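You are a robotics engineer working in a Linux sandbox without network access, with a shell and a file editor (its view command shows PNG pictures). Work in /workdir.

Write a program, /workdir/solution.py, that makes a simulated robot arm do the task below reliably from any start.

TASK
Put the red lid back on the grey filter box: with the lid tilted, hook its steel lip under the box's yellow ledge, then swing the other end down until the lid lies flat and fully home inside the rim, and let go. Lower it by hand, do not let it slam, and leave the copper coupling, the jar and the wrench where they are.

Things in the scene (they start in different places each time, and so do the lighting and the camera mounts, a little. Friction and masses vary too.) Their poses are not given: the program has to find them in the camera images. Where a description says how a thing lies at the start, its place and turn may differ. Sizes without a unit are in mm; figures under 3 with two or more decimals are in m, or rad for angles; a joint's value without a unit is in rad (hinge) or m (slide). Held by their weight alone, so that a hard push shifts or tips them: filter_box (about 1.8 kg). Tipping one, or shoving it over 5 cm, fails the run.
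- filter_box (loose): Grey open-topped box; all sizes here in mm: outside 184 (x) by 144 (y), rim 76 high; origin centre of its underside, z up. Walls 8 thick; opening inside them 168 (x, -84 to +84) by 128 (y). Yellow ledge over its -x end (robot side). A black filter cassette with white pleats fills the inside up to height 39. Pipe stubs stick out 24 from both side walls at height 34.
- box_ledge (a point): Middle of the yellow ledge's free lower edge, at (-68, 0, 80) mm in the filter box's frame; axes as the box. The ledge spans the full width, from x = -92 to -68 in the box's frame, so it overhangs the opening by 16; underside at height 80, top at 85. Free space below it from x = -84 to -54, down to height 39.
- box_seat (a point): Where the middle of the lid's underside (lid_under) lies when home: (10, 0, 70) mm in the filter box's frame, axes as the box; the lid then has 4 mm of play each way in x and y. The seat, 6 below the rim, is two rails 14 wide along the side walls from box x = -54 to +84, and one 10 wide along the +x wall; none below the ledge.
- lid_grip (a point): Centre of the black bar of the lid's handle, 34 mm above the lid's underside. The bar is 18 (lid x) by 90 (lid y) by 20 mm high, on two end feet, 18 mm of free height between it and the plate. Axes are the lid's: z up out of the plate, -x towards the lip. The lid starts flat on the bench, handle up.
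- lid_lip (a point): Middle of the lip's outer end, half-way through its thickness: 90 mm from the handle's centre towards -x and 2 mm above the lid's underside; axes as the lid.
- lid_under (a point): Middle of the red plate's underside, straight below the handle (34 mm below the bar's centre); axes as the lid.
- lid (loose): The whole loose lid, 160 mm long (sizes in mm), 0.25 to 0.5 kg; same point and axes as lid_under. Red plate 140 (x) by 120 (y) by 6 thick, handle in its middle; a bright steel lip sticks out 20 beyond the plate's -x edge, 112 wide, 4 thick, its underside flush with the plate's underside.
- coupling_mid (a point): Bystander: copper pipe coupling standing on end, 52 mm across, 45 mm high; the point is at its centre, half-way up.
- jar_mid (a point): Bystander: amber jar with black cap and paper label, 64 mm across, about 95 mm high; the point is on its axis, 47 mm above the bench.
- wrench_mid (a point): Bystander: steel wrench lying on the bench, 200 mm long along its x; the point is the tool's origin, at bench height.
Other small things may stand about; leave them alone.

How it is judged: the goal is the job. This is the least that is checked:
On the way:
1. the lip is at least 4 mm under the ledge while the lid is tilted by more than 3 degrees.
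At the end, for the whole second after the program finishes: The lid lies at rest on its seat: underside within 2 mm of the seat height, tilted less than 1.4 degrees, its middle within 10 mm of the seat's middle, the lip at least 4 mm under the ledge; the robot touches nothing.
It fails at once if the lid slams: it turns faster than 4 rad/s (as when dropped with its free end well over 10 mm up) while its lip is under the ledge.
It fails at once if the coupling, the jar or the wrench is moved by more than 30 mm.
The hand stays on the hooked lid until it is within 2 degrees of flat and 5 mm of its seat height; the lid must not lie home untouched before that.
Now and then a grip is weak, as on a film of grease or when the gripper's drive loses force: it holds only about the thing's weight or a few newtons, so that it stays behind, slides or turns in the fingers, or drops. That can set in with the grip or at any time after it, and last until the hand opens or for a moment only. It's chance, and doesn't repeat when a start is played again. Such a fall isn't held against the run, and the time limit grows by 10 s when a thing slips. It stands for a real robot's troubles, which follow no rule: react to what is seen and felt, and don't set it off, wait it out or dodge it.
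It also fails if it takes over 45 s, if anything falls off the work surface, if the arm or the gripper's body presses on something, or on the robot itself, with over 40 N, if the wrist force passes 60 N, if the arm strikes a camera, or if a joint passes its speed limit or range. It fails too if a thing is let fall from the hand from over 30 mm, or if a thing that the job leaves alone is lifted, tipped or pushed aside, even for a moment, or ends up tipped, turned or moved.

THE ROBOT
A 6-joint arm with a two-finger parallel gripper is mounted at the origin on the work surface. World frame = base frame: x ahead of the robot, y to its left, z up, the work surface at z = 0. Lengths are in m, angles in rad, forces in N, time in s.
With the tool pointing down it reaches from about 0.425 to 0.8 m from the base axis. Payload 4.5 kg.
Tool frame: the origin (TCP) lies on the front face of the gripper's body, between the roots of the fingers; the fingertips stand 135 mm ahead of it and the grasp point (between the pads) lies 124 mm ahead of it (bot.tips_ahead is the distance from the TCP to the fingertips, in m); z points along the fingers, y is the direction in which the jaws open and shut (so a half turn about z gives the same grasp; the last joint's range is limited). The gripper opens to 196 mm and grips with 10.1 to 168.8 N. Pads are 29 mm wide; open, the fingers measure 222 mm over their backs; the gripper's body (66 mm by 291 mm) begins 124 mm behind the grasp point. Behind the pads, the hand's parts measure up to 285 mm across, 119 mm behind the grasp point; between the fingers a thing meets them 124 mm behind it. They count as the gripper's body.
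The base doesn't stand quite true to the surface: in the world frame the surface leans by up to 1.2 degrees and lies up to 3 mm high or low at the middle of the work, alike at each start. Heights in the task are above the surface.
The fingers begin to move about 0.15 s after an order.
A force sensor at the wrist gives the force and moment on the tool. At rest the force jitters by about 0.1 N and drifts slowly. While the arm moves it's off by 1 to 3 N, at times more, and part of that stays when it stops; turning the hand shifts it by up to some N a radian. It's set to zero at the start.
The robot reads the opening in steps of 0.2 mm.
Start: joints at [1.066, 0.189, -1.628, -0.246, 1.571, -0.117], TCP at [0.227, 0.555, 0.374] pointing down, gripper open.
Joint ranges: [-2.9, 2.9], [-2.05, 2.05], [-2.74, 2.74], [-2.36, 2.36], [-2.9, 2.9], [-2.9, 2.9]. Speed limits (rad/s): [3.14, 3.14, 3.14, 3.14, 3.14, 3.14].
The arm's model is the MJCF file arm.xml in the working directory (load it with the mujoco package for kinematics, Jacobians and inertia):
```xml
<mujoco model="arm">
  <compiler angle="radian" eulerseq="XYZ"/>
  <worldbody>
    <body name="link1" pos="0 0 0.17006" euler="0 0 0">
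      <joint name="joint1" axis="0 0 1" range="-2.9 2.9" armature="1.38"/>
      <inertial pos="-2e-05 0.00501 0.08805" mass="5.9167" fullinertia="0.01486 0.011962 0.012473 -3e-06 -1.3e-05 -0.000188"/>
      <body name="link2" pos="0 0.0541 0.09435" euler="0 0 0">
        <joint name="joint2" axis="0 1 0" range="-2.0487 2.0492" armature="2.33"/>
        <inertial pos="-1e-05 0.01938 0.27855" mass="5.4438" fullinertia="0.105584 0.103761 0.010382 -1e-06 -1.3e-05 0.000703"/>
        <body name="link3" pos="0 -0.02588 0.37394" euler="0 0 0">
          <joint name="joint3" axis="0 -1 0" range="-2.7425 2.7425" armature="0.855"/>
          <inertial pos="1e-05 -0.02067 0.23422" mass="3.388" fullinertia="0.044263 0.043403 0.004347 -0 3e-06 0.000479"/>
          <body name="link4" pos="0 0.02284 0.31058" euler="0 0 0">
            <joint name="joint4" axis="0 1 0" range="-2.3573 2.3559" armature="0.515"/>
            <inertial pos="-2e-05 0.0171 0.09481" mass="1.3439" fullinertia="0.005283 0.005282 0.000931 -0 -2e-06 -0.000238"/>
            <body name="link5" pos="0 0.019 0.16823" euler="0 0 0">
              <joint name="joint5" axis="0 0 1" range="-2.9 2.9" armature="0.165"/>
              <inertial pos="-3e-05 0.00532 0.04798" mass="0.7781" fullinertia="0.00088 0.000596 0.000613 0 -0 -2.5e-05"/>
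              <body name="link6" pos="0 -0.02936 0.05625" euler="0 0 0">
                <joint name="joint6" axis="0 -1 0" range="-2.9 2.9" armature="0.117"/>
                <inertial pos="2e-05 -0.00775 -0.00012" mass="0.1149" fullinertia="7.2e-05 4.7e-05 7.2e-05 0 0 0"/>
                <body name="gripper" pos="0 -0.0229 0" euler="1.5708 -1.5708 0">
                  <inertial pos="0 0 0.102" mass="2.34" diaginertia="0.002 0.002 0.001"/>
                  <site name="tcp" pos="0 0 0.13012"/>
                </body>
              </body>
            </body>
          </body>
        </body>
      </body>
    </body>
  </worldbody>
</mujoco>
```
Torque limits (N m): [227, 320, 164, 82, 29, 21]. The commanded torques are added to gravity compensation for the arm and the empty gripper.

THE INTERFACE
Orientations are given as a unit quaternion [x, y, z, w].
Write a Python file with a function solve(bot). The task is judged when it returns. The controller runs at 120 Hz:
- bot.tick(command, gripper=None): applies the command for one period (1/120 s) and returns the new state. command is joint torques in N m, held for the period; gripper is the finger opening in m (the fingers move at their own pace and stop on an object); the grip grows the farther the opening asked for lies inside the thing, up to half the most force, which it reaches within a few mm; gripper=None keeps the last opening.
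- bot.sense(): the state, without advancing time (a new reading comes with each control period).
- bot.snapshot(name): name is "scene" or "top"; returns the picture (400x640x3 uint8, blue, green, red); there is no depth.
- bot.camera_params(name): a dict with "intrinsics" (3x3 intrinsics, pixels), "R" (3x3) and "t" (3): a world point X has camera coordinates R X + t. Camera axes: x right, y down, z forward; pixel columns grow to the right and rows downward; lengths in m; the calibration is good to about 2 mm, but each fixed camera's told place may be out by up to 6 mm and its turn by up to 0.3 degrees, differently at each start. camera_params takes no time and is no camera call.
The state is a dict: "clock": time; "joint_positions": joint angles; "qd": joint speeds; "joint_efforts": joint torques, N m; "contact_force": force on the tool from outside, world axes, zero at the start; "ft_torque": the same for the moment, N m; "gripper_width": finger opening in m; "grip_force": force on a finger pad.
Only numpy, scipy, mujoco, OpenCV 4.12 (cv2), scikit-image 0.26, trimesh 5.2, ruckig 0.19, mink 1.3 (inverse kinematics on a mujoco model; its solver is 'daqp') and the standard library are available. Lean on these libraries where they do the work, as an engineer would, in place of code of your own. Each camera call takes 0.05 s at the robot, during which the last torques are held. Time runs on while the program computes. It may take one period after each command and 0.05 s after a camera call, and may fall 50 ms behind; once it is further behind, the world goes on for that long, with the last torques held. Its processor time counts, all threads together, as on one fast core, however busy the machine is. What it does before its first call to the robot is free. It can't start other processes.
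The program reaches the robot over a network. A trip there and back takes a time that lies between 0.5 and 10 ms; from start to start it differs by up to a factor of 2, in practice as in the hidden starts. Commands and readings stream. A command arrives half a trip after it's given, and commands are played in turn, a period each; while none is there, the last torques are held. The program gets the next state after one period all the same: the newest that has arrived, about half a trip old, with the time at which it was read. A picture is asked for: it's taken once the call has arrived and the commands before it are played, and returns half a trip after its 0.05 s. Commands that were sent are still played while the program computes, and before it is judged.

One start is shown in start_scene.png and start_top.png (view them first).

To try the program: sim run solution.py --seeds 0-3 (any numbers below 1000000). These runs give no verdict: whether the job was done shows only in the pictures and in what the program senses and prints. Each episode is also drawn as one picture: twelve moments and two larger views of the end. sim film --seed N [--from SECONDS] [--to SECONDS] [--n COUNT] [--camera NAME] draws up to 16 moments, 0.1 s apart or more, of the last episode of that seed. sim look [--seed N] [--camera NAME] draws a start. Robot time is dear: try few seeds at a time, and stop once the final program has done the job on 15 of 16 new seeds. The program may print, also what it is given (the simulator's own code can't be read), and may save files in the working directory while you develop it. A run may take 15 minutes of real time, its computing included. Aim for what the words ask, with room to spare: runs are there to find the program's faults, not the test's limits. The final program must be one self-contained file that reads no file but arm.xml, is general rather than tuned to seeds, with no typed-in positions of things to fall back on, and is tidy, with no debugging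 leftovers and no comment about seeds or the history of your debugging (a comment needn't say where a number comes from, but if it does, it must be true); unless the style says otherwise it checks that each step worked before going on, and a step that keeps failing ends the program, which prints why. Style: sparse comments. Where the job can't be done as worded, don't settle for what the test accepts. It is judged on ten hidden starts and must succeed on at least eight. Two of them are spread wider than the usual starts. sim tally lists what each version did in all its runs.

View /workdir/start_scene.png

View /workdir/start_top.png

```bash
cd /workdir; ls -la; cat arm.xml | head -5; sim --help; nproc; python -V
```

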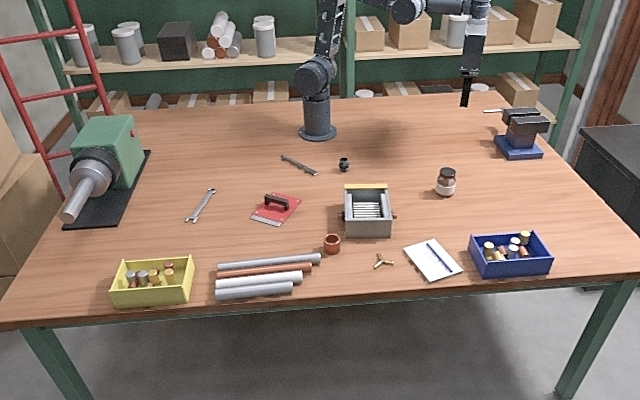

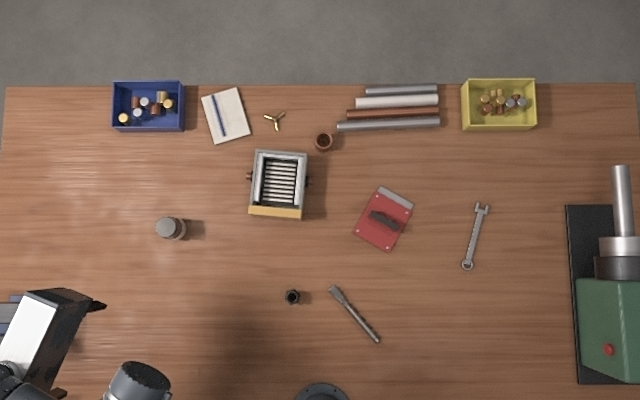

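```text
total 736
drwxr-xr-x  3 agent agent   4096 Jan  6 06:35 .
drwxr-xr-x 23 root  root    4096 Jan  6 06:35 ..
-rw-r--r--  1 agent agent   2099 Jan  1  1970 arm.xml
drwxr-xr-x  2 agent agent   4096 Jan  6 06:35 pics
-rw-r--r--  1 agent agent 418806 Jan  1  1970 start_scene.png
-rw-r--r--  1 agent agent 314387 Jan  1  1970 start_top.png
<mujoco model="arm">
  <compiler angle="radian" eulerseq="XYZ"/>
  <worldbody>
    <body name="link1" pos="0 0 0.17006" euler="0 0 0">
      <joint name="joint1" axis="0 0 1" range="-2.9 2.9" armature="1.38"/>
usage: sim [-h] {run,look,film,tally} ...

positional arguments:
  {run,look,film,tally}

options:
  -h, --help            show this help message and exit
4
Python 3.13.15
```

```bash
cd /workdir; sim run --help; sim look --help; sim film --help; sim tally; for s in 1 2 3; do sim look --seed $s; done; ls pics
```

```text
usage: sim run [-h] [--seeds SEEDS] [--film] program

positional arguments:
  program

options:
  -h, --help     show this help message and exit
  --seeds SEEDS
  --film
usage: sim look [-h] [--seed SEED] [--camera CAMERA]

options:
  -h, --help       show this help message and exit
  --seed SEED
  --camera CAMERA
usage: sim film [-h] [--seed SEED] [--from START] [--to STOP] [--n N]
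                [--camera CAMERA]

options:
  -h, --help       show this help message and exit
  --seed SEED
  --from START
  --to STOP
  --n N
  --camera CAMERA
no runs yet
picture: /workdir/pics/look_1.png
picture: /workdir/pics/look_2.png
picture: /workdir/pics/look_3.png
look_1.png
look_2.png
look_3.png
```

View /workdir/pics/look_1.png

View /workdir/pics/look_2.png

View /workdir/pics/look_3.png

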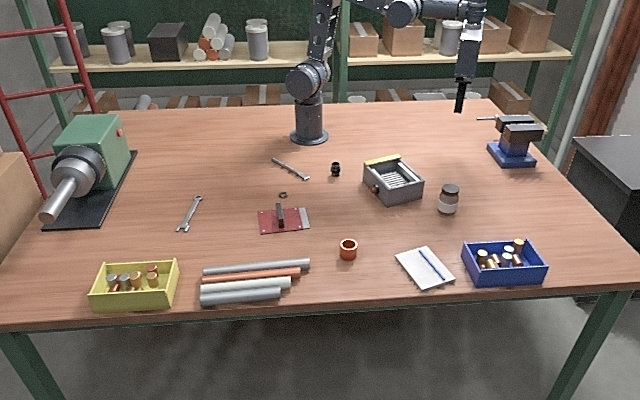

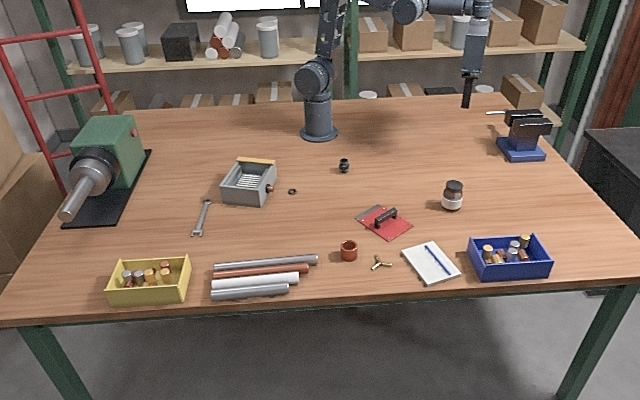

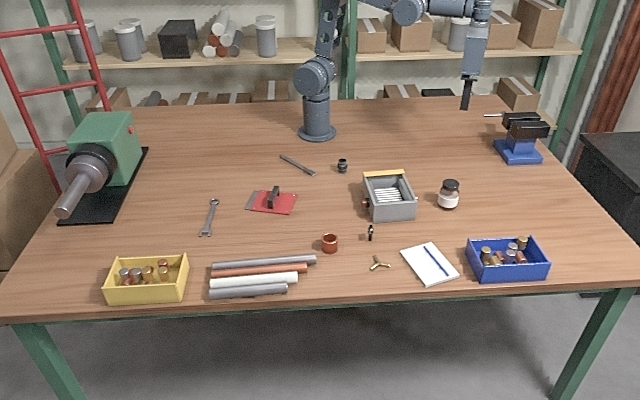

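```bash
cd /workdir; mkdir -p data; cat > cap.py <<'E'
import numpy as np, pickle, glob
def solve(bot):
    d={}
    s=bot.sense(); print(s, bot.tips_ahead, [a for a in dir(bot) if not a.startswith('_')])
    for n in('top','scene'):
        d[n]=bot.snapshot(n); d[n+'_p']=bot.camera_params(n)
    print(d['top_p'],d['scene_p'])
    for n in('top','scene'):
        d[n+'2']=bot.snapshot(n)
    print(bot.tick(np.zeros(6)))
    k=len(glob.glob('data/cap*.pkl'))
    import time
    pickle.dump(d,open('data/cap%d.pkl'%int(time.time()*1000),'wb'))
E
time sim run cap.py --seeds 0-7; ls data pics
```

```text
seed 0: ran (1.51 s)
  peaks (forces smoothed over 0.04 s; joint_speed as a share of its limit): {'wrist_N': 0.06, 'joint_speed': 0.0}
  printed:
    {'clock': 0.0, 'joint_positions': array([ 1.06598079,  0.18926492, -1.62873392, -0.24561496,  1.57079886,
           -0.11705025]), 'qd': array([ 9.02476670e-04, -5.22048815e-04, -1.82122388e-03, -7.56455000e-04,
           -1.50244478e-03, -5.88141019e-05]), 'joint_efforts': array([ 8.80579104e-03, -3.70756197e+01,  2.92973831e+01, -8.22849784e+00,
            6.43629877e-03,  1.50519396e-03]), 'contact_force': array([0., 0., 0.]), 'ft_torque': array([-6.61017673e-05, -9.30072984e-04,  5.62610821e-04]), 'grip_force': 0.0, 'gripper_width': 0.196425} 0.1352 ['PlanningError', 'camera_params', 'sense', 'snapshot', 'tick', 'tips_ahead']
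    {'intrinsics': array([[463.36631533,   0.        , 316.85041839],
           [  0.        , 463.36631533, 200.20176887],
           [  0.        ,   0.        ,   1.        ]]), 'R': array([[-0.0073147 , -0.99992914,  0.00939193],
           [-0.99118334,  0.0060075 , -0.13236125],
           [ 0.13229545, -0.01027731, -0.99115705]]), 't': array([-0.00269774,  0.60198966,  1.27843072])} {'intrinsics': array([[451.76512119,   0.        , 324.99627159],
           [  0.        , 451.76512119, 201.32180515],
           [  0.        ,   0.        ,   1.        ]]), 'R': array([[ 0.06786298,  0.99769283, -0.00190745],
           [ 0.59555927, -0.0420436 , -0.80221038],
           [-0.80043973,  0.05330438, -0.59703842]]), 't': array([-0.05043362, -0.29063654,  1.98988341])}
    {'clock': 0.2083, 'joint_positions': array([ 1.06600614,  0.18931285, -1.62878345, -0.24559823,  1.57080115,
           -0.11701842]), 'qd': array([-2.99831106e-04,  5.82554421e-04,  5.55965998e-05,  1.71709235e-03,
            1.14330813e-04, -2.67050344e-04]), 'joint_efforts': array([ 5.54696476e-03, -3.74041620e+01,  2.94494740e+01, -8.33469811e+00,
            1.41551092e-02, -1.32268395e-03]), 'contact_force': array([-0.02193596,  0.02843635, -0.03466258]), 'ft_torque': array([-0.00286803,  0.00670723,  0.00855977]), 'grip_force': 0.0, 'gripper_width': 0.196425}
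seed 1: ran (1.52 s)
  peaks (forces smoothed over 0.04 s; joint_speed as a share of its limit): {'wrist_N': 0.06, 'joint_speed': 0.0}
  printed:
    {'clock': 0.0, 'joint_positions': array([ 1.0660041 ,  0.18928629, -1.62876642, -0.24563817,  1.57080544,
           -0.11698859]), 'qd': array([-3.38906587e-04,  3.53039804e-04, -1.55645824e-03, -8.40450513e-05,
            1.95193733e-03,  1.50752649e-03]), 'joint_efforts': array([ 9.57492083e-03, -3.70802706e+01,  2.92991385e+01, -8.22797111e+00,
            1.03556130e-02,  3.38935159e-03]), 'contact_force': array([0., 0., 0.]), 'ft_torque': array([0.01078007, 0.0071863 , 0.00406205]), 'grip_force': 0.0, 'gripper_width': 0.196425} 0.1352 ['PlanningError', 'camera_params', 'sense', 'snapshot', 'tick', 'tips_ahead']
    {'intrinsics': array([[463.36631533,   0.        , 316.85041839],
           [  0.        , 463.36631533, 200.20176887],
           [  0.        ,   0.        ,   1.        ]]), 'R': array([[-0.0199951 , -0.99979269,  0.00384356],
           [-0.98992774,  0.01925861, -0.14025754],
           [ 0.14015444, -0.00660931, -0.9901076 ]]), 't': array([0.0205023 , 0.59745709, 1.2969579 ])} {'intrinsics': array([[451.76512119,   0.        , 324.99627159],
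           [  0.        , 451.76512119, 201.32180515],
           [  0.        ,   0.        ,   1.        ]]), 'R': array([[ 9.03734474e-02,  9.95907924e-01,  2.17122616e-04],
           [ 5.81046775e-01, -5.25498975e-02, -8.12171874e-01],
           [-8.08836996e-01,  7.35249306e-02, -5.83418203e-01]]), 't': array([-0.07101929, -0.28990839,  1.97460191])}
    {'clock': 0.2167, 'joint_positions': array([ 1.06600681,  0.18926011, -1.62875969, -0.24563171,  1.57079335,
           -0.11699256]), 'qd': array([ 0.00063974, -0.00010823, -0.00191663, -0.00097798,  0.00025002,
            0.00061264]), 'joint_efforts': array([ 3.77149740e-03, -3.73923026e+01,  2.94486072e+01, -8.33361974e+00,
            8.49788480e-03, -1.56923790e-03]), 'contact_force': array([0.00528881, 0.02433821, 0.07917891]), 'ft_torque': array([-0.00734834, -0.00854481,  0.00276722]), 'grip_force': 0.0, 'gripper_width': 0.196425}
seed 2: ran (1.52 s)
  peaks (forces smoothed over 0.04 s; joint_speed as a share of its limit): {'wrist_N': 0.06, 'joint_speed': 0.0}
  printed:
    {'clock': 0.0, 'joint_positions': array([ 1.06603548,  0.18928708, -1.62875143, -0.24561714,  1.57078008,
           -0.11696989]), 'qd': array([-0.00056277, -0.00076776,  0.00111804,  0.00063836,  0.00108211,
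           -0.00137879]), 'joint_efforts': array([ 8.81853248e-03, -3.70833970e+01,  2.92972445e+01, -8.22856854e+00,
            6.75812705e-03, -2.46837467e-03]), 'contact_force': array([0., 0., 0.]), 'ft_torque': array([-0.00016549,  0.00156611,  0.00118099]), 'grip_force': 0.0, 'gripper_width': 0.196425} 0.1352 ['PlanningError', 'camera_params', 'sense', 'snapshot', 'tick', 'tips_ahead']
    {'intrinsics': array([[463.36631533,   0.        , 316.85041839],
           [  0.        , 463.36631533, 200.20176887],
           [  0.        ,   0.        ,   1.        ]]), 'R': array([[ 0.01456323, -0.99938273,  0.03196999],
           [-0.99051641, -0.01878796, -0.13610382],
           [ 0.13662046, -0.02968469, -0.9901786 ]]), 't': array([-0.01549408,  0.60503822,  1.30294872])} {'intrinsics': array([[451.76512119,   0.        , 324.99627159],
           [  0.        , 451.76512119, 201.32180515],
           [  0.        ,   0.        ,   1.        ]]), 'R': array([[ 0.06805074,  0.99733449, -0.02632524],
           [ 0.59110047, -0.06156086, -0.80424529],
           [-0.80372217,  0.03916863, -0.59371415]]), 't': array([-0.03519295, -0.30467274,  1.99830683])}
    {'clock': 0.2167, 'joint_positions': array([ 1.06597655,  0.18925542, -1.62876233, -0.2456647 ,  1.57081158,
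           -0.11699306]), 'qd': array([ 0.00013577, -0.0004136 , -0.00102655,  0.000602  , -0.00036469,
            0.00060386]), 'joint_efforts': array([ 9.90438889e-03, -3.73950389e+01,  2.94506275e+01, -8.33972390e+00,
            4.35239364e-03,  9.43325993e-04]), 'contact_force': array([-0.03987423,  0.06029916,  0.03101199]), 'ft_torque': array([ 0.0003596 , -0.01314597, -0.00329427]), 'grip_force': 0.0, 'gripper_width': 0.196425}
seed 3: ran (1.52 s)
  peaks (forces smoothed over 0.04 s; joint_speed as a share of its limit): {'wrist_N': 0.06, 'joint_speed': 0.0}
  printed:
    {'clock': 0.0, 'joint_positions': array([ 1.06601287,  0.18928289, -1.62877471, -0.24561979,  1.57083682,
           -0.11700087]), 'qd': array([-0.0008584 ,  0.00093352,  0.00017293,  0.0009957 , -0.00036025,
           -0.00095723]), 'joint_efforts': array([ 5.85000447e-03, -3.70886497e+01,  2.92964455e+01, -8.22458942e+00,
            8.43180956e-03, -4.22143458e-04]), 'contact_force': array([0., 0., 0.]), 'ft_torque': array([-0.00848655,  0.00132923,  0.00646951]), 'grip_force': 0.0, 'gripper_width': 0.196425} 0.1352 ['PlanningError', 'camera_params', 'sense', 'snapshot', 'tick', 'tips_ahead']
    {'intrinsics': array([[463.36631533,   0.        , 316.85041839],
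           [  0.        , 463.36631533, 200.20176887],
           [  0.        ,   0.        ,   1.        ]]), 'R': array([[ 2.32870146e-02, -9.99727268e-01,  1.76204205e-03],
           [-9.93729625e-01, -2.33400352e-02, -1.09346582e-01],
           [ 1.09357886e-01,  7.95362080e-04, -9.94002123e-01]]), 't': array([0.00522466, 0.5824815 , 1.31823157])} {'intrinsics': array([[451.76512119,   0.        , 324.99627159],
           [  0.        , 451.76512119, 201.32180515],
           [  0.        ,   0.        ,   1.        ]]), 'R': array([[ 0.0701914 ,  0.99742996, -0.01437471],
           [ 0.59314364, -0.05331824, -0.80332919],
           [-0.80203104,  0.04786053, -0.59536172]]), 't': array([-0.03478993, -0.30791864,  1.99832119])}
    {'clock': 0.2167, 'joint_positions': array([ 1.06598537,  0.1892767 , -1.62876723, -0.24561362,  1.57078758,
           -0.1170036 ]), 'qd': array([-0.00033844,  0.00098365,  0.00083655,  0.00061946, -0.00042813,
           -0.0010232 ]), 'joint_efforts': array([ 7.27958160e-03, -3.74056276e+01,  2.94481675e+01, -8.33152601e+00,
            9.96676013e-03, -5.04625493e-03]), 'contact_force': array([0.03309295, 0.04951269, 0.01801219]), 'ft_torque': array([0.0139617 , 0.00422936, 0.00361495]), 'grip_force': 0.0, 'gripper_width': 0.196425}
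seed 4: ran (1.52 s)
  peaks (forces smoothed over 0.04 s; joint_speed as a share of its limit): {'wrist_N': 0.06, 'joint_speed': 0.0}
  printed:
    {'clock': 0.0, 'joint_positions': array([ 1.0660096 ,  0.18928727, -1.62875802, -0.2456011 ,  1.57081031,
           -0.11700246]), 'qd': array([-0.0001914 ,  0.00046168, -0.00053413, -0.00081063, -0.00083417,
            0.0003682 ]), 'joint_efforts': array([ 8.19998880e-03, -3.70861489e+01,  2.92964296e+01, -8.22716203e+00,
            3.58620658e-03, -1.85438837e-03]), 'contact_force': array([0., 0., 0.]), 'ft_torque': array([ 0.00150545, -0.00281569,  0.01317605]), 'grip_force': 0.0, 'gripper_width': 0.196425} 0.1352 ['PlanningError', 'camera_params', 'sense', 'snapshot', 'tick', 'tips_ahead']
    {'intrinsics': array([[463.36631533,   0.        , 316.85041839],
           [  0.        , 463.36631533, 200.20176887],
           [  0.        ,   0.        ,   1.        ]]), 'R': array([[ 0.01191113, -0.99991934, -0.00440861],
           [-0.98977563, -0.01116336, -0.14219554],
           [ 0.14213486,  0.00605724, -0.98982877]]), 't': array([0.00563636, 0.60198344, 1.29892435])} {'intrinsics': array([[451.76512119,   0.        , 324.99627159],
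           [  0.        , 451.76512119, 201.32180515],
           [  0.        ,   0.        ,   1.        ]]), 'R': array([[ 0.07367483,  0.99715337, -0.01603667],
           [ 0.57718521, -0.05574792, -0.81470817],
           [-0.81328301,  0.05076736, -0.5796494 ]]), 't': array([-0.06431139, -0.26650829,  2.00029392])}
    {'clock': 0.2167, 'joint_positions': array([ 1.06599585,  0.18925065, -1.62874403, -0.24562171,  1.57084204,
           -0.11698634]), 'qd': array([-4.57280819e-04,  1.72146856e-05, -8.49890029e-04, -1.23839778e-03,
           -1.37426989e-03, -1.10314233e-03]), 'joint_efforts': array([ 1.02048751e-02, -3.74020651e+01,  2.94555433e+01, -8.33352852e+00,
            1.00481172e-02,  7.32173483e-04]), 'contact_force': array([-0.01653069,  0.02584151,  0.11137876]), 'ft_torque': array([-0.0001119 , -0.00451139, -0.00137274]), 'grip_force': 0.0, 'gripper_width': 0.196425}
seed 5: ran (1.52 s)
  peaks (forces smoothed over 0.04 s; joint_speed as a share of its limit): {'wrist_N': 0.06, 'joint_speed': 0.0}
  printed:
    {'clock': 0.0, 'joint_positions': array([ 1.06601463,  0.18926255, -1.62876408, -0.24565533,  1.57081474,
           -0.11703175]), 'qd': array([ 4.92593665e-04,  1.93114481e-03, -8.98702212e-04, -1.61155933e-03,
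            5.47640530e-04, -8.70390588e-05]), 'joint_efforts': array([ 8.55081541e-03, -3.70926494e+01,  2.92928771e+01, -8.22552729e+00,
            2.63427184e-03,  1.73772596e-03]), 'contact_force': array([0., 0., 0.]), 'ft_torque': array([-0.01268051, -0.00445987, -0.00108182]), 'grip_force': 0.0, 'gripper_width': 0.196425} 0.1352 ['PlanningError', 'camera_params', 'sense', 'snapshot', 'tick', 'tips_ahead']
    {'intrinsics': array([[463.36631533,   0.        , 316.85041839],
           [  0.        , 463.36631533, 200.20176887],
           [  0.        ,   0.        ,   1.        ]]), 'R': array([[-0.01608482, -0.99961162,  0.02275712],
           [-0.99159975,  0.01302622, -0.12868665],
           [ 0.12834024, -0.02463586, -0.99142416]]), 't': array([0.00515791, 0.59095527, 1.29395811])} {'intrinsics': array([[451.76512119,   0.        , 324.99627159],
           [  0.        , 451.76512119, 201.32180515],
           [  0.        ,   0.        ,   1.        ]]), 'R': array([[ 0.06055928,  0.99812373,  0.00903292],
           [ 0.59006841, -0.02849938, -0.80685009],
           [-0.80507879,  0.0541923 , -0.59068718]]), 't': array([-0.03588908, -0.29097015,  1.98953037])}
    {'clock': 0.2167, 'joint_positions': array([ 1.06604141,  0.18929541, -1.62878524, -0.24560201,  1.57076115,
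           -0.1170132 ]), 'qd': array([ 4.42712985e-04,  1.03339544e-04,  6.40637828e-05, -2.44741205e-04,
           -1.97895590e-04, -6.22082598e-04]), 'joint_efforts': array([ 4.86536426e-03, -3.73999132e+01,  2.94500097e+01, -8.33230425e+00,
            7.01298339e-04,  3.62935848e-04]), 'contact_force': array([-0.01410245, -0.21507455, -0.06446261]), 'ft_torque': array([-0.00066591, -0.00529001,  0.0097542 ]), 'grip_force': 0.0, 'gripper_width': 0.196425}
seed 6: ran (1.51 s)
  peaks (forces smoothed over 0.04 s; joint_speed as a share of its limit): {'wrist_N': 0.06, 'joint_speed': 0.0}
  printed:
    {'clock': 0.0, 'joint_positions': array([ 1.0659787 ,  0.18925872, -1.62876492, -0.24562979,  1.57077234,
           -0.11697391]), 'qd': array([-0.00096565,  0.00158431,  0.00010873, -0.00095237, -0.00058073,
            0.00050213]), 'joint_efforts': array([ 7.09709772e-03, -3.70865232e+01,  2.92970098e+01, -8.22383826e+00,
            1.01525163e-02,  1.67245718e-03]), 'contact_force': array([0., 0., 0.]), 'ft_torque': array([ 0.00156841, -0.008486  ,  0.00585141]), 'grip_force': 0.0, 'gripper_width': 0.196425} 0.1352 ['PlanningError', 'camera_params', 'sense', 'snapshot', 'tick', 'tips_ahead']
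    {'intrinsics': array([[463.36631533,   0.        , 316.85041839],
           [  0.        , 463.36631533, 200.20176887],
           [  0.        ,   0.        ,   1.        ]]), 'R': array([[ 0.01269377, -0.99985665,  0.0112048 ],
           [-0.99291452, -0.01392812, -0.11801172],
           [ 0.11815086, -0.00962739, -0.99294899]]), 't': array([-0.01757287,  0.60471231,  1.29894197])} {'intrinsics': array([[451.76512119,   0.        , 324.99627159],
           [  0.        , 451.76512119, 201.32180515],
           [  0.        ,   0.        ,   1.        ]]), 'R': array([[ 0.07925328,  0.99683918, -0.00552868],
           [ 0.59310494, -0.05161076, -0.80346926],
           [-0.80121498,  0.06039848, -0.59532057]]), 't': array([-0.06151942, -0.2929795 ,  1.98735368])}
    {'clock': 0.2083, 'joint_positions': array([ 1.06600878,  0.18931019, -1.62877617, -0.24560982,  1.57079167,
           -0.11697541]), 'qd': array([-0.0006979 ,  0.00109474, -0.00099815,  0.00167951,  0.00082472,
            0.00066662]), 'joint_efforts': array([ 8.12458499e-03, -3.73965606e+01,  2.94476864e+01, -8.33389948e+00,
            8.36811876e-03, -1.62184990e-03]), 'contact_force': array([0.05498936, 0.08246133, 0.04759607]), 'ft_torque': array([ 0.00322727, -0.00559988,  0.0049562 ]), 'grip_force': 0.0, 'gripper_width': 0.196425}
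seed 7: ran (1.52 s)
  peaks (forces smoothed over 0.04 s; joint_speed as a share of its limit): {'wrist_N': 0.06, 'joint_speed': 0.0}
  printed:
    {'clock': 0.0, 'joint_positions': array([ 1.06598724,  0.18928806, -1.62876988, -0.24566429,  1.57081049,
           -0.1170242 ]), 'qd': array([-7.11040146e-04,  1.04403072e-04,  7.13280994e-05,  1.52334353e-04,
            1.48289166e-03, -1.09647571e-03]), 'joint_efforts': array([ 8.10789303e-03, -3.70825244e+01,  2.92941351e+01, -8.22045579e+00,
            4.04045094e-03, -4.84596862e-03]), 'contact_force': array([0., 0., 0.]), 'ft_torque': array([ 0.01000011, -0.00348562, -0.00923314]), 'grip_force': 0.0, 'gripper_width': 0.196425} 0.1352 ['PlanningError', 'camera_params', 'sense', 'snapshot', 'tick', 'tips_ahead']
    {'intrinsics': array([[463.36631533,   0.        , 316.85041839],
           [  0.        , 463.36631533, 200.20176887],
           [  0.        ,   0.        ,   1.        ]]), 'R': array([[ 0.02962925, -0.99955684, -0.00286992],
           [-0.9891669 , -0.02890804, -0.14392068],
           [ 0.14377393,  0.0071031 , -0.98958507]]), 't': array([-1.67138348e-04,  5.97231220e-01,  1.27931635e+00])} {'intrinsics': array([[451.76512119,   0.        , 324.99627159],
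           [  0.        , 451.76512119, 201.32180515],
           [  0.        ,   0.        ,   1.        ]]), 'R': array([[ 0.0909734 ,  0.99540258, -0.02995907],
           [ 0.5813103 , -0.07750642, -0.80998215],
           [-0.80858034,  0.05627132, -0.5856888 ]]), 't': array([-0.04791948, -0.2898717 ,  1.96713769])}
    {'clock': 0.2167, 'joint_positions': array([ 1.06600521,  0.18929744, -1.62876596, -0.24563043,  1.57077571,
           -0.11699748]), 'qd': array([ 0.00089263, -0.00030913,  0.00050392,  0.00096398,  0.00177337,
            0.00195733]), 'joint_efforts': array([ 4.29656384e-03, -3.73976968e+01,  2.94478511e+01, -8.33195852e+00,
            6.15513005e-03,  8.17892188e-04]), 'contact_force': array([ 0.06549578,  0.17543095, -0.11800207]), 'ft_torque': array([0.00383738, 0.01826143, 0.00601073]), 'grip_force': 0.0, 'gripper_width': 0.196425}
seed 0 drawn, picture: /workdir/pics/film_8_0.png
seed 1 drawn, picture: /workdir/pics/film_8_1.png
seed 2 drawn, picture: /workdir/pics/film_8_2.png
seed 3 drawn, picture: /workdir/pics/film_8_3.png
seed 4 drawn, picture: /workdir/pics/film_8_4.png
seed 5 drawn, picture: /workdir/pics/film_8_5.png
seed 6 drawn, picture: /workdir/pics/film_8_6.png
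seed 7 drawn, picture: /workdir/pics/film_8_7.png
8 run
data:
cap1799217371069.pkl
cap1799217371173.pkl
cap1799217371189.pkl
cap1799217371699.pkl
cap1799217374540.pkl
cap1799217374674.pkl
cap1799217374728.pkl
cap1799217375462.pkl

pics:
film_8_0.png
film_8_1.png
film_8_2.png
film_8_3.png
film_8_4.png
film_8_5.png
film_8_6.png
film_8_7.png
look_1.png
look_2.png
look_3.png

real	0m11.854s
user	0m0.035s
sys	0m0.000s
```

```bash
cd /workdir; cat > v0.py <<'E'
import pickle,glob,cv2,numpy as np
D=[pickle.load(open(f,'rb')) for f in sorted(glob.glob('data/cap*.pkl'))]
for n,sl in(('top',(slice(120,320),slice(150,500))),('scene',(slice(130,280),slice(170,500)))):
    ims=[cv2.resize(d[n][sl],None,fx=2.5,fy=2.5,interpolation=cv2.INTER_CUBIC) for d in D]
    cv2.imwrite(f'm_{n}.png',np.vstack([np.hstack(ims[i:i+2]) for i in range(0,8,2)]))
print(np.std(D[0]['top'].astype(float)-D[0]['top2']),np.std(D[0]['scene'].astype(float)-D[0]['scene2']))
E
python v0.py
```

View /workdir/m_top.png

View /workdir/m_scene.png

View /workdir/pics/film_8_0.png

```text
2.239147977958121 4.655110759234817
```

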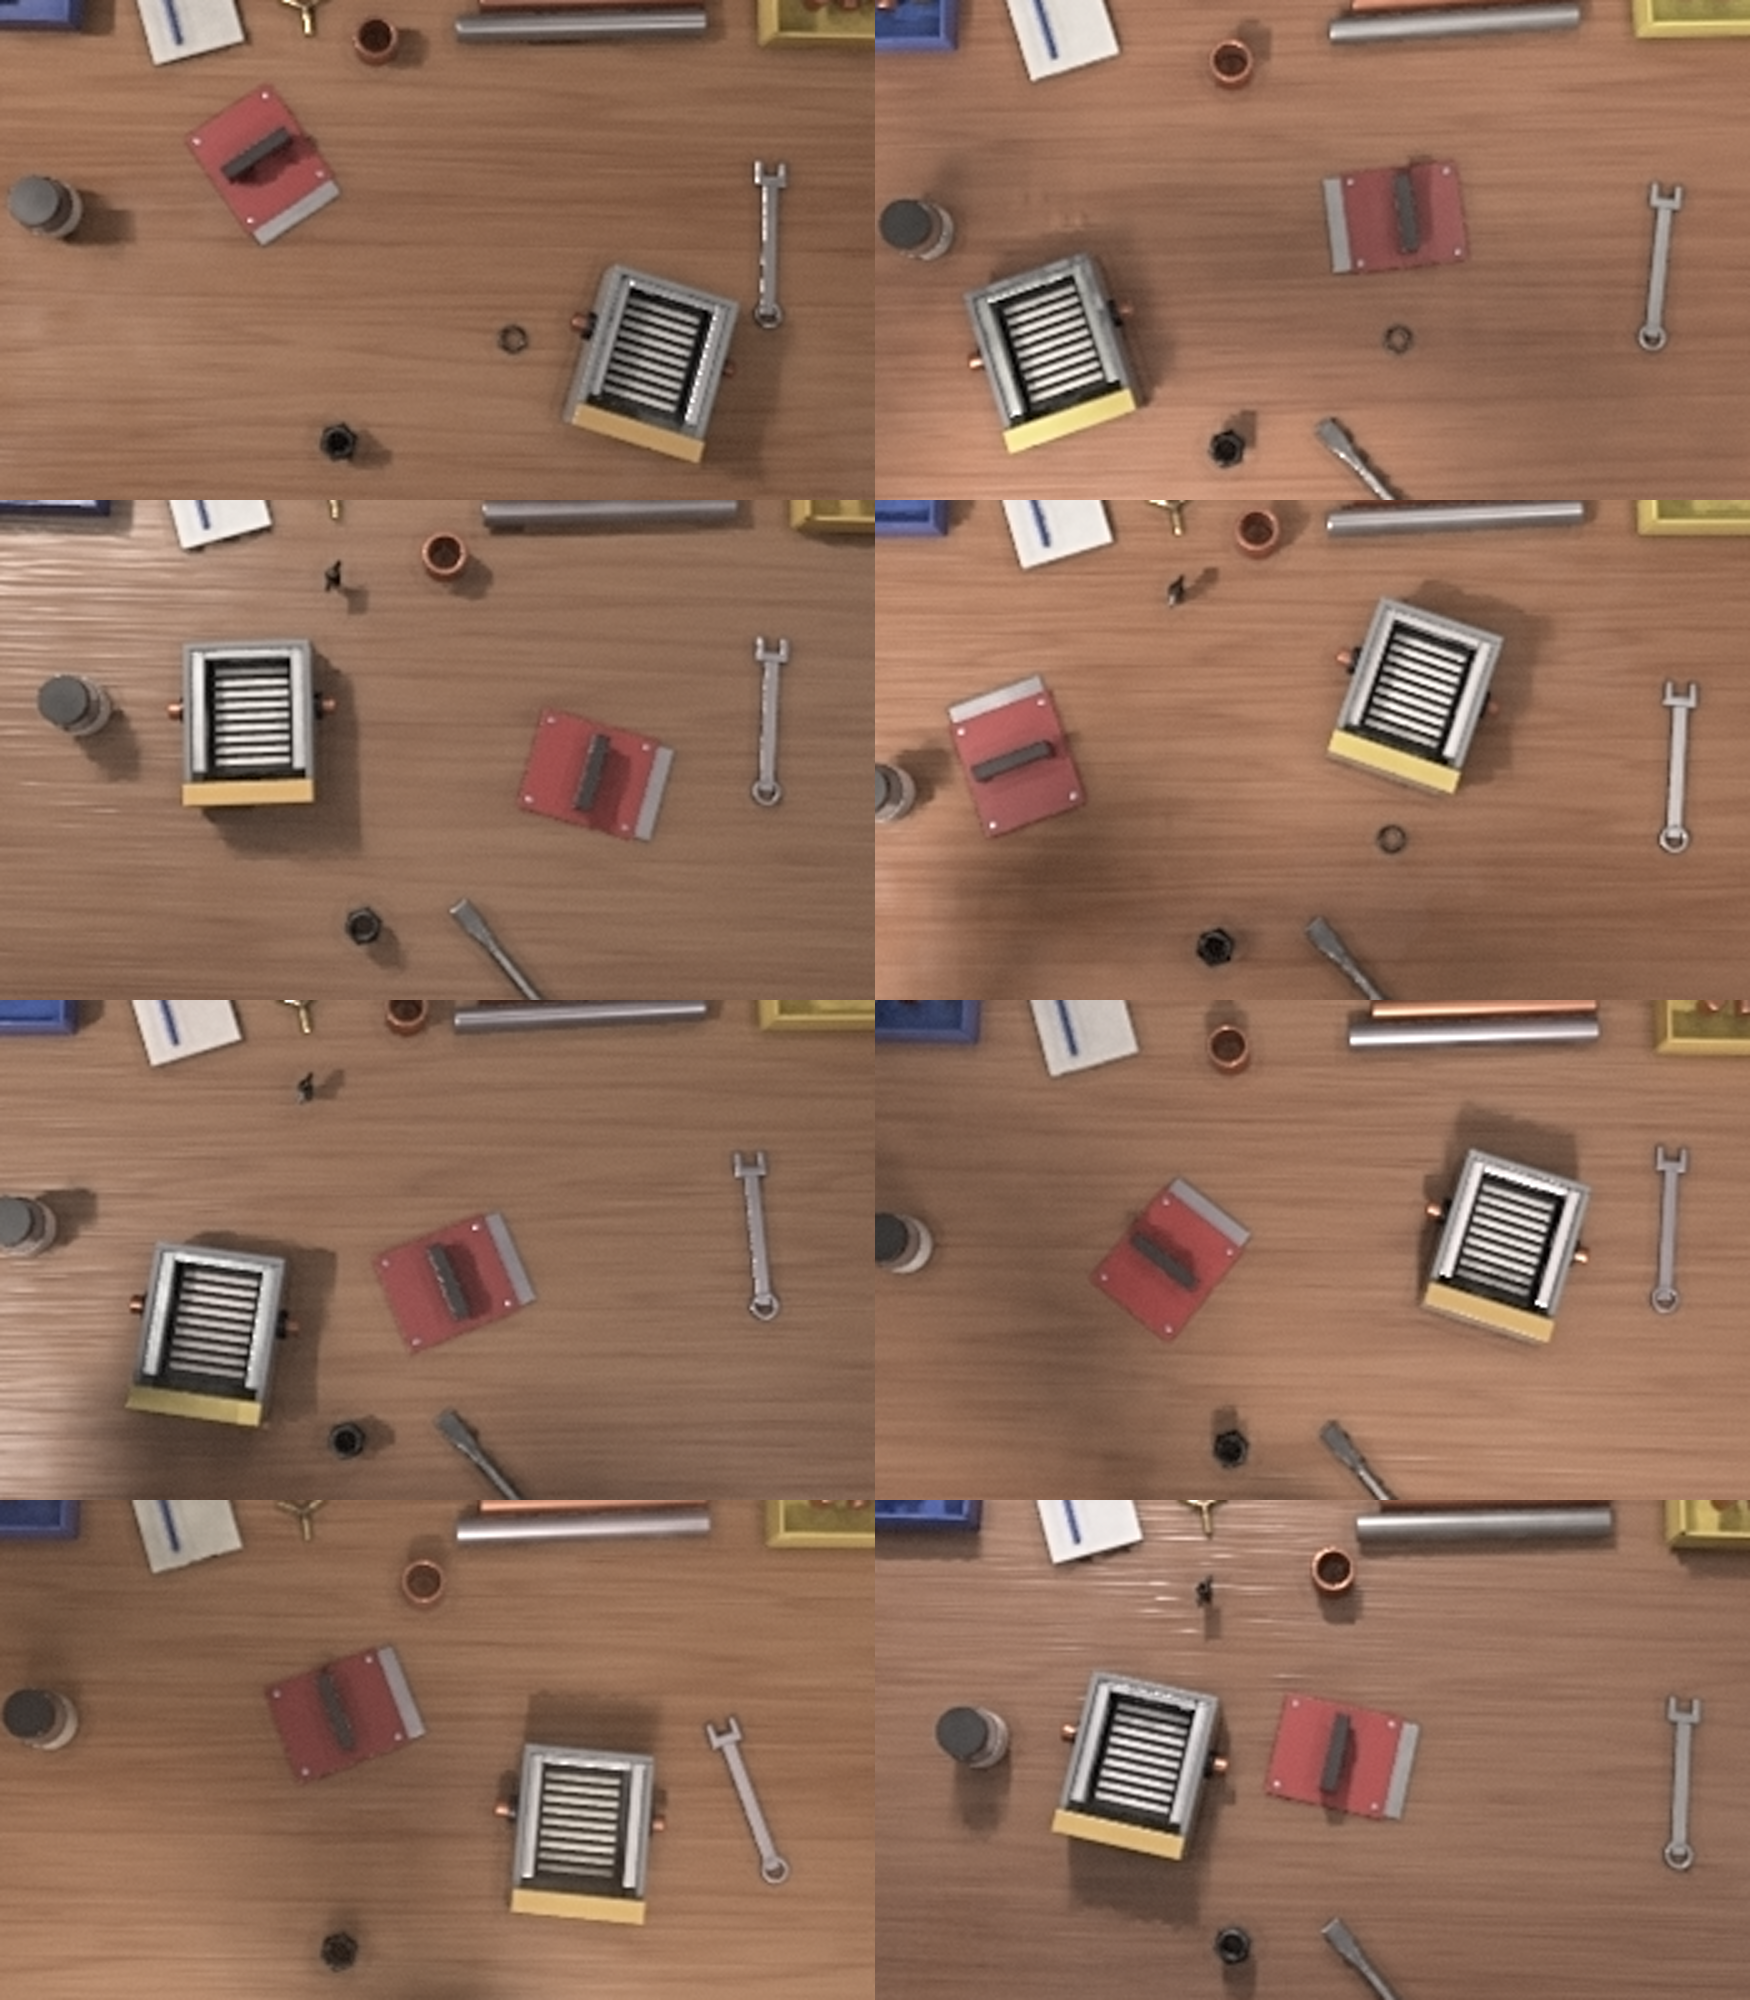

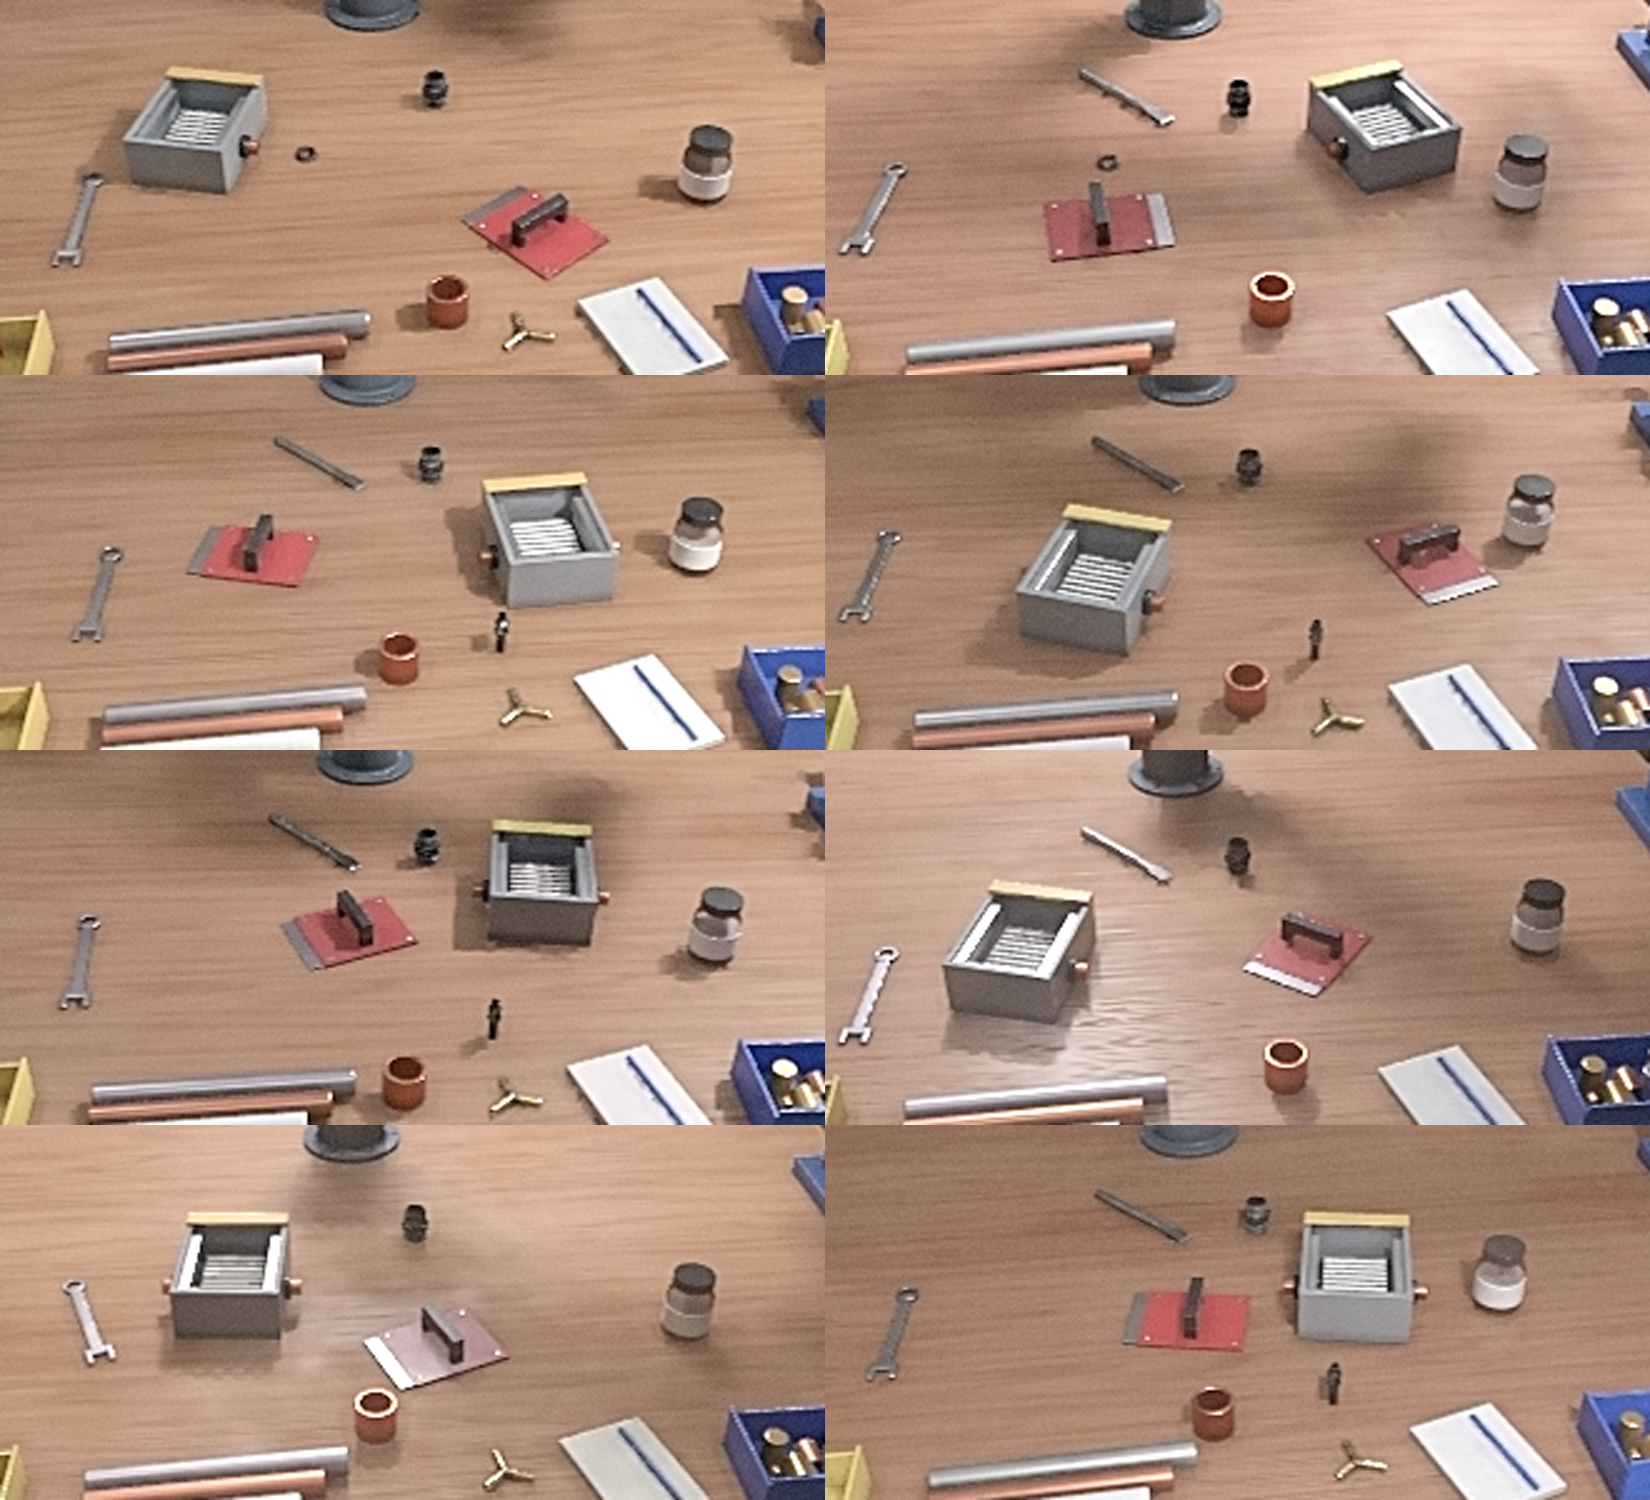

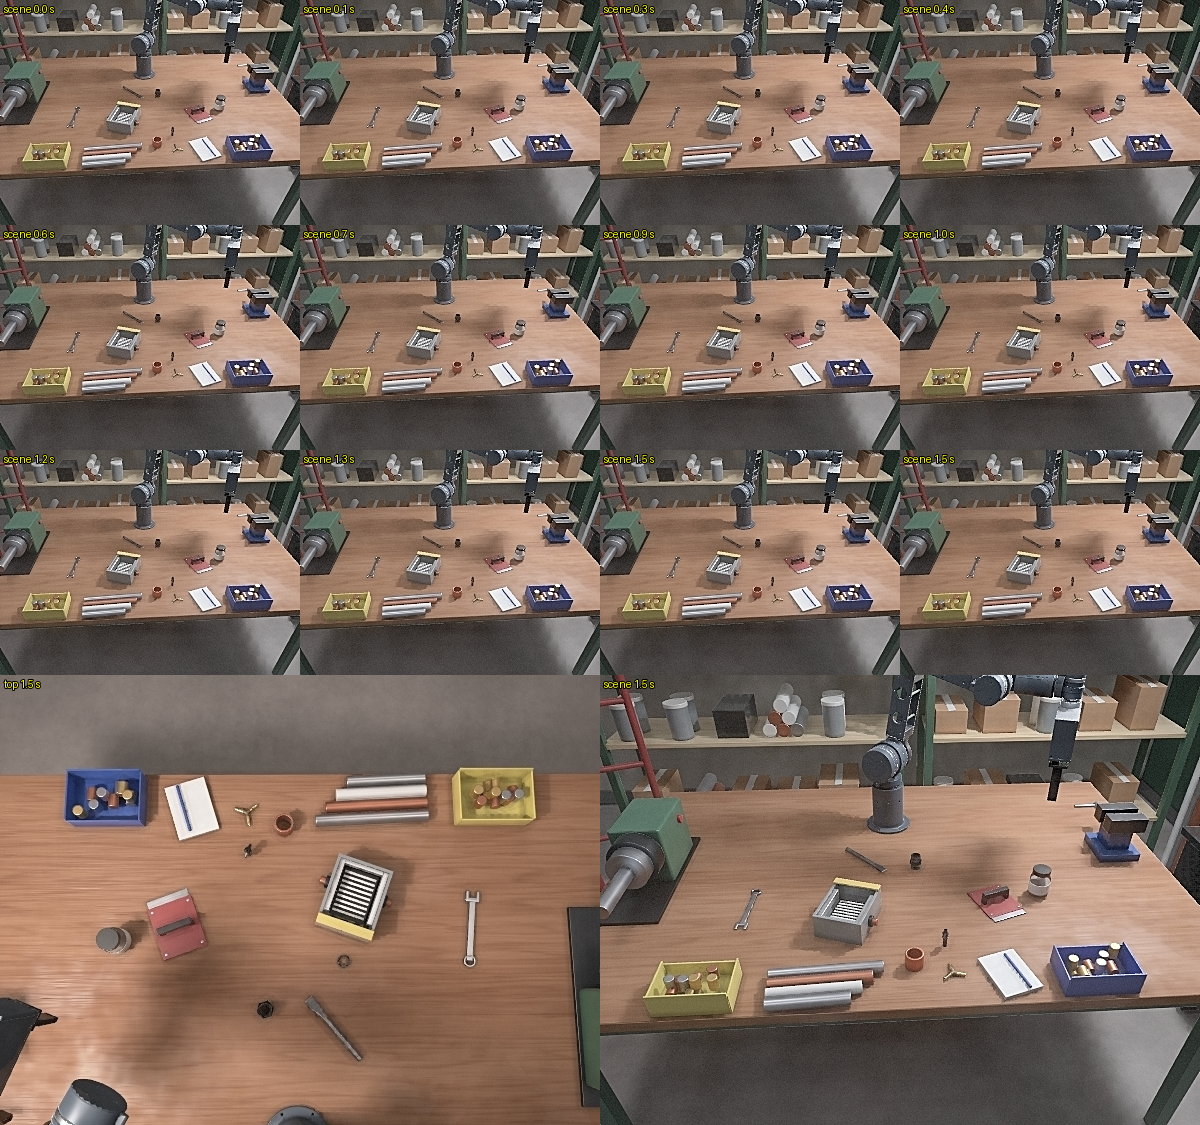

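```bash
cd /workdir; cat > v1.py <<'E'
import pickle,glob,cv2,numpy as np
D=[pickle.load(open(f,'rb')) for f in sorted(glob.glob('data/cap*.pkl'))]
def c(i,n,x,y):
    im=(D[i][n].astype(float)+D[i][n+'2'])/2
    return cv2.resize(im[y-45:y+45,x-45:x+45].astype(np.uint8),None,fx=6,fy=6,interpolation=cv2.INTER_CUBIC)
cv2.imwrite('z.png',np.vstack([np.hstack([c(2,'top',250,208),c(2,'scene',390,196),c(5,'scene',248,210)]),np.hstack([c(2,'top',388,230),c(5,'scene',363,212),c(6,'scene',345,220)])]))
for d in D:
  for n in('top','scene'):
    p=d[n+'_p'];print(n,(-p['R'].T@p['t']).round(3),end=' ')
  print()
E
python v1.py; python -c "
import mink,inspect;print(inspect.signature(mink.solve_ik));print(inspect.signature(mink.FrameTask.__init__))"
```

View /workdir/z.png

```text
top [0.422 0.035 1.373] scene [ 1.789 -0.062  0.94 ] 
top [0.41  0.018 1.368] scene [ 1.772 -0.09   0.917] 
top [0.435 0.018 1.374] scene [ 1.788 -0.077  0.942] 
top [0.428 0.007 1.347] scene [ 1.769 -0.068  0.955] 
top [0.42  0.029 1.359] scene [ 1.776 -0.08   0.941] 
top [0.411 0.004 1.371] scene [ 1.785 -0.052  0.941] 
top [0.447 0.003 1.361] scene [ 1.771 -0.074  0.947] 
top [0.407 0.008 1.352] scene [ 1.763 -0.085  0.916] 
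(configuration: mink.configuration.Configuration, tasks: Sequence[mink.tasks.task.BaseTask], dt: float, solver: str, damping: float = 1e-12, safety_break: bool = False, limits: Optional[Sequence[mink.limits.limit.Limit]] = None, constraints: Optional[Sequence[mink.tasks.task.Task]] = None, **kwargs) -> numpy.ndarray
(self, frame_name: 'str | int', frame_type: 'str', position_cost: 'npt.ArrayLike', orientation_cost: 'npt.ArrayLike', gain: 'float' = 1.0, lm_damping: 'float' = 0.0)
```

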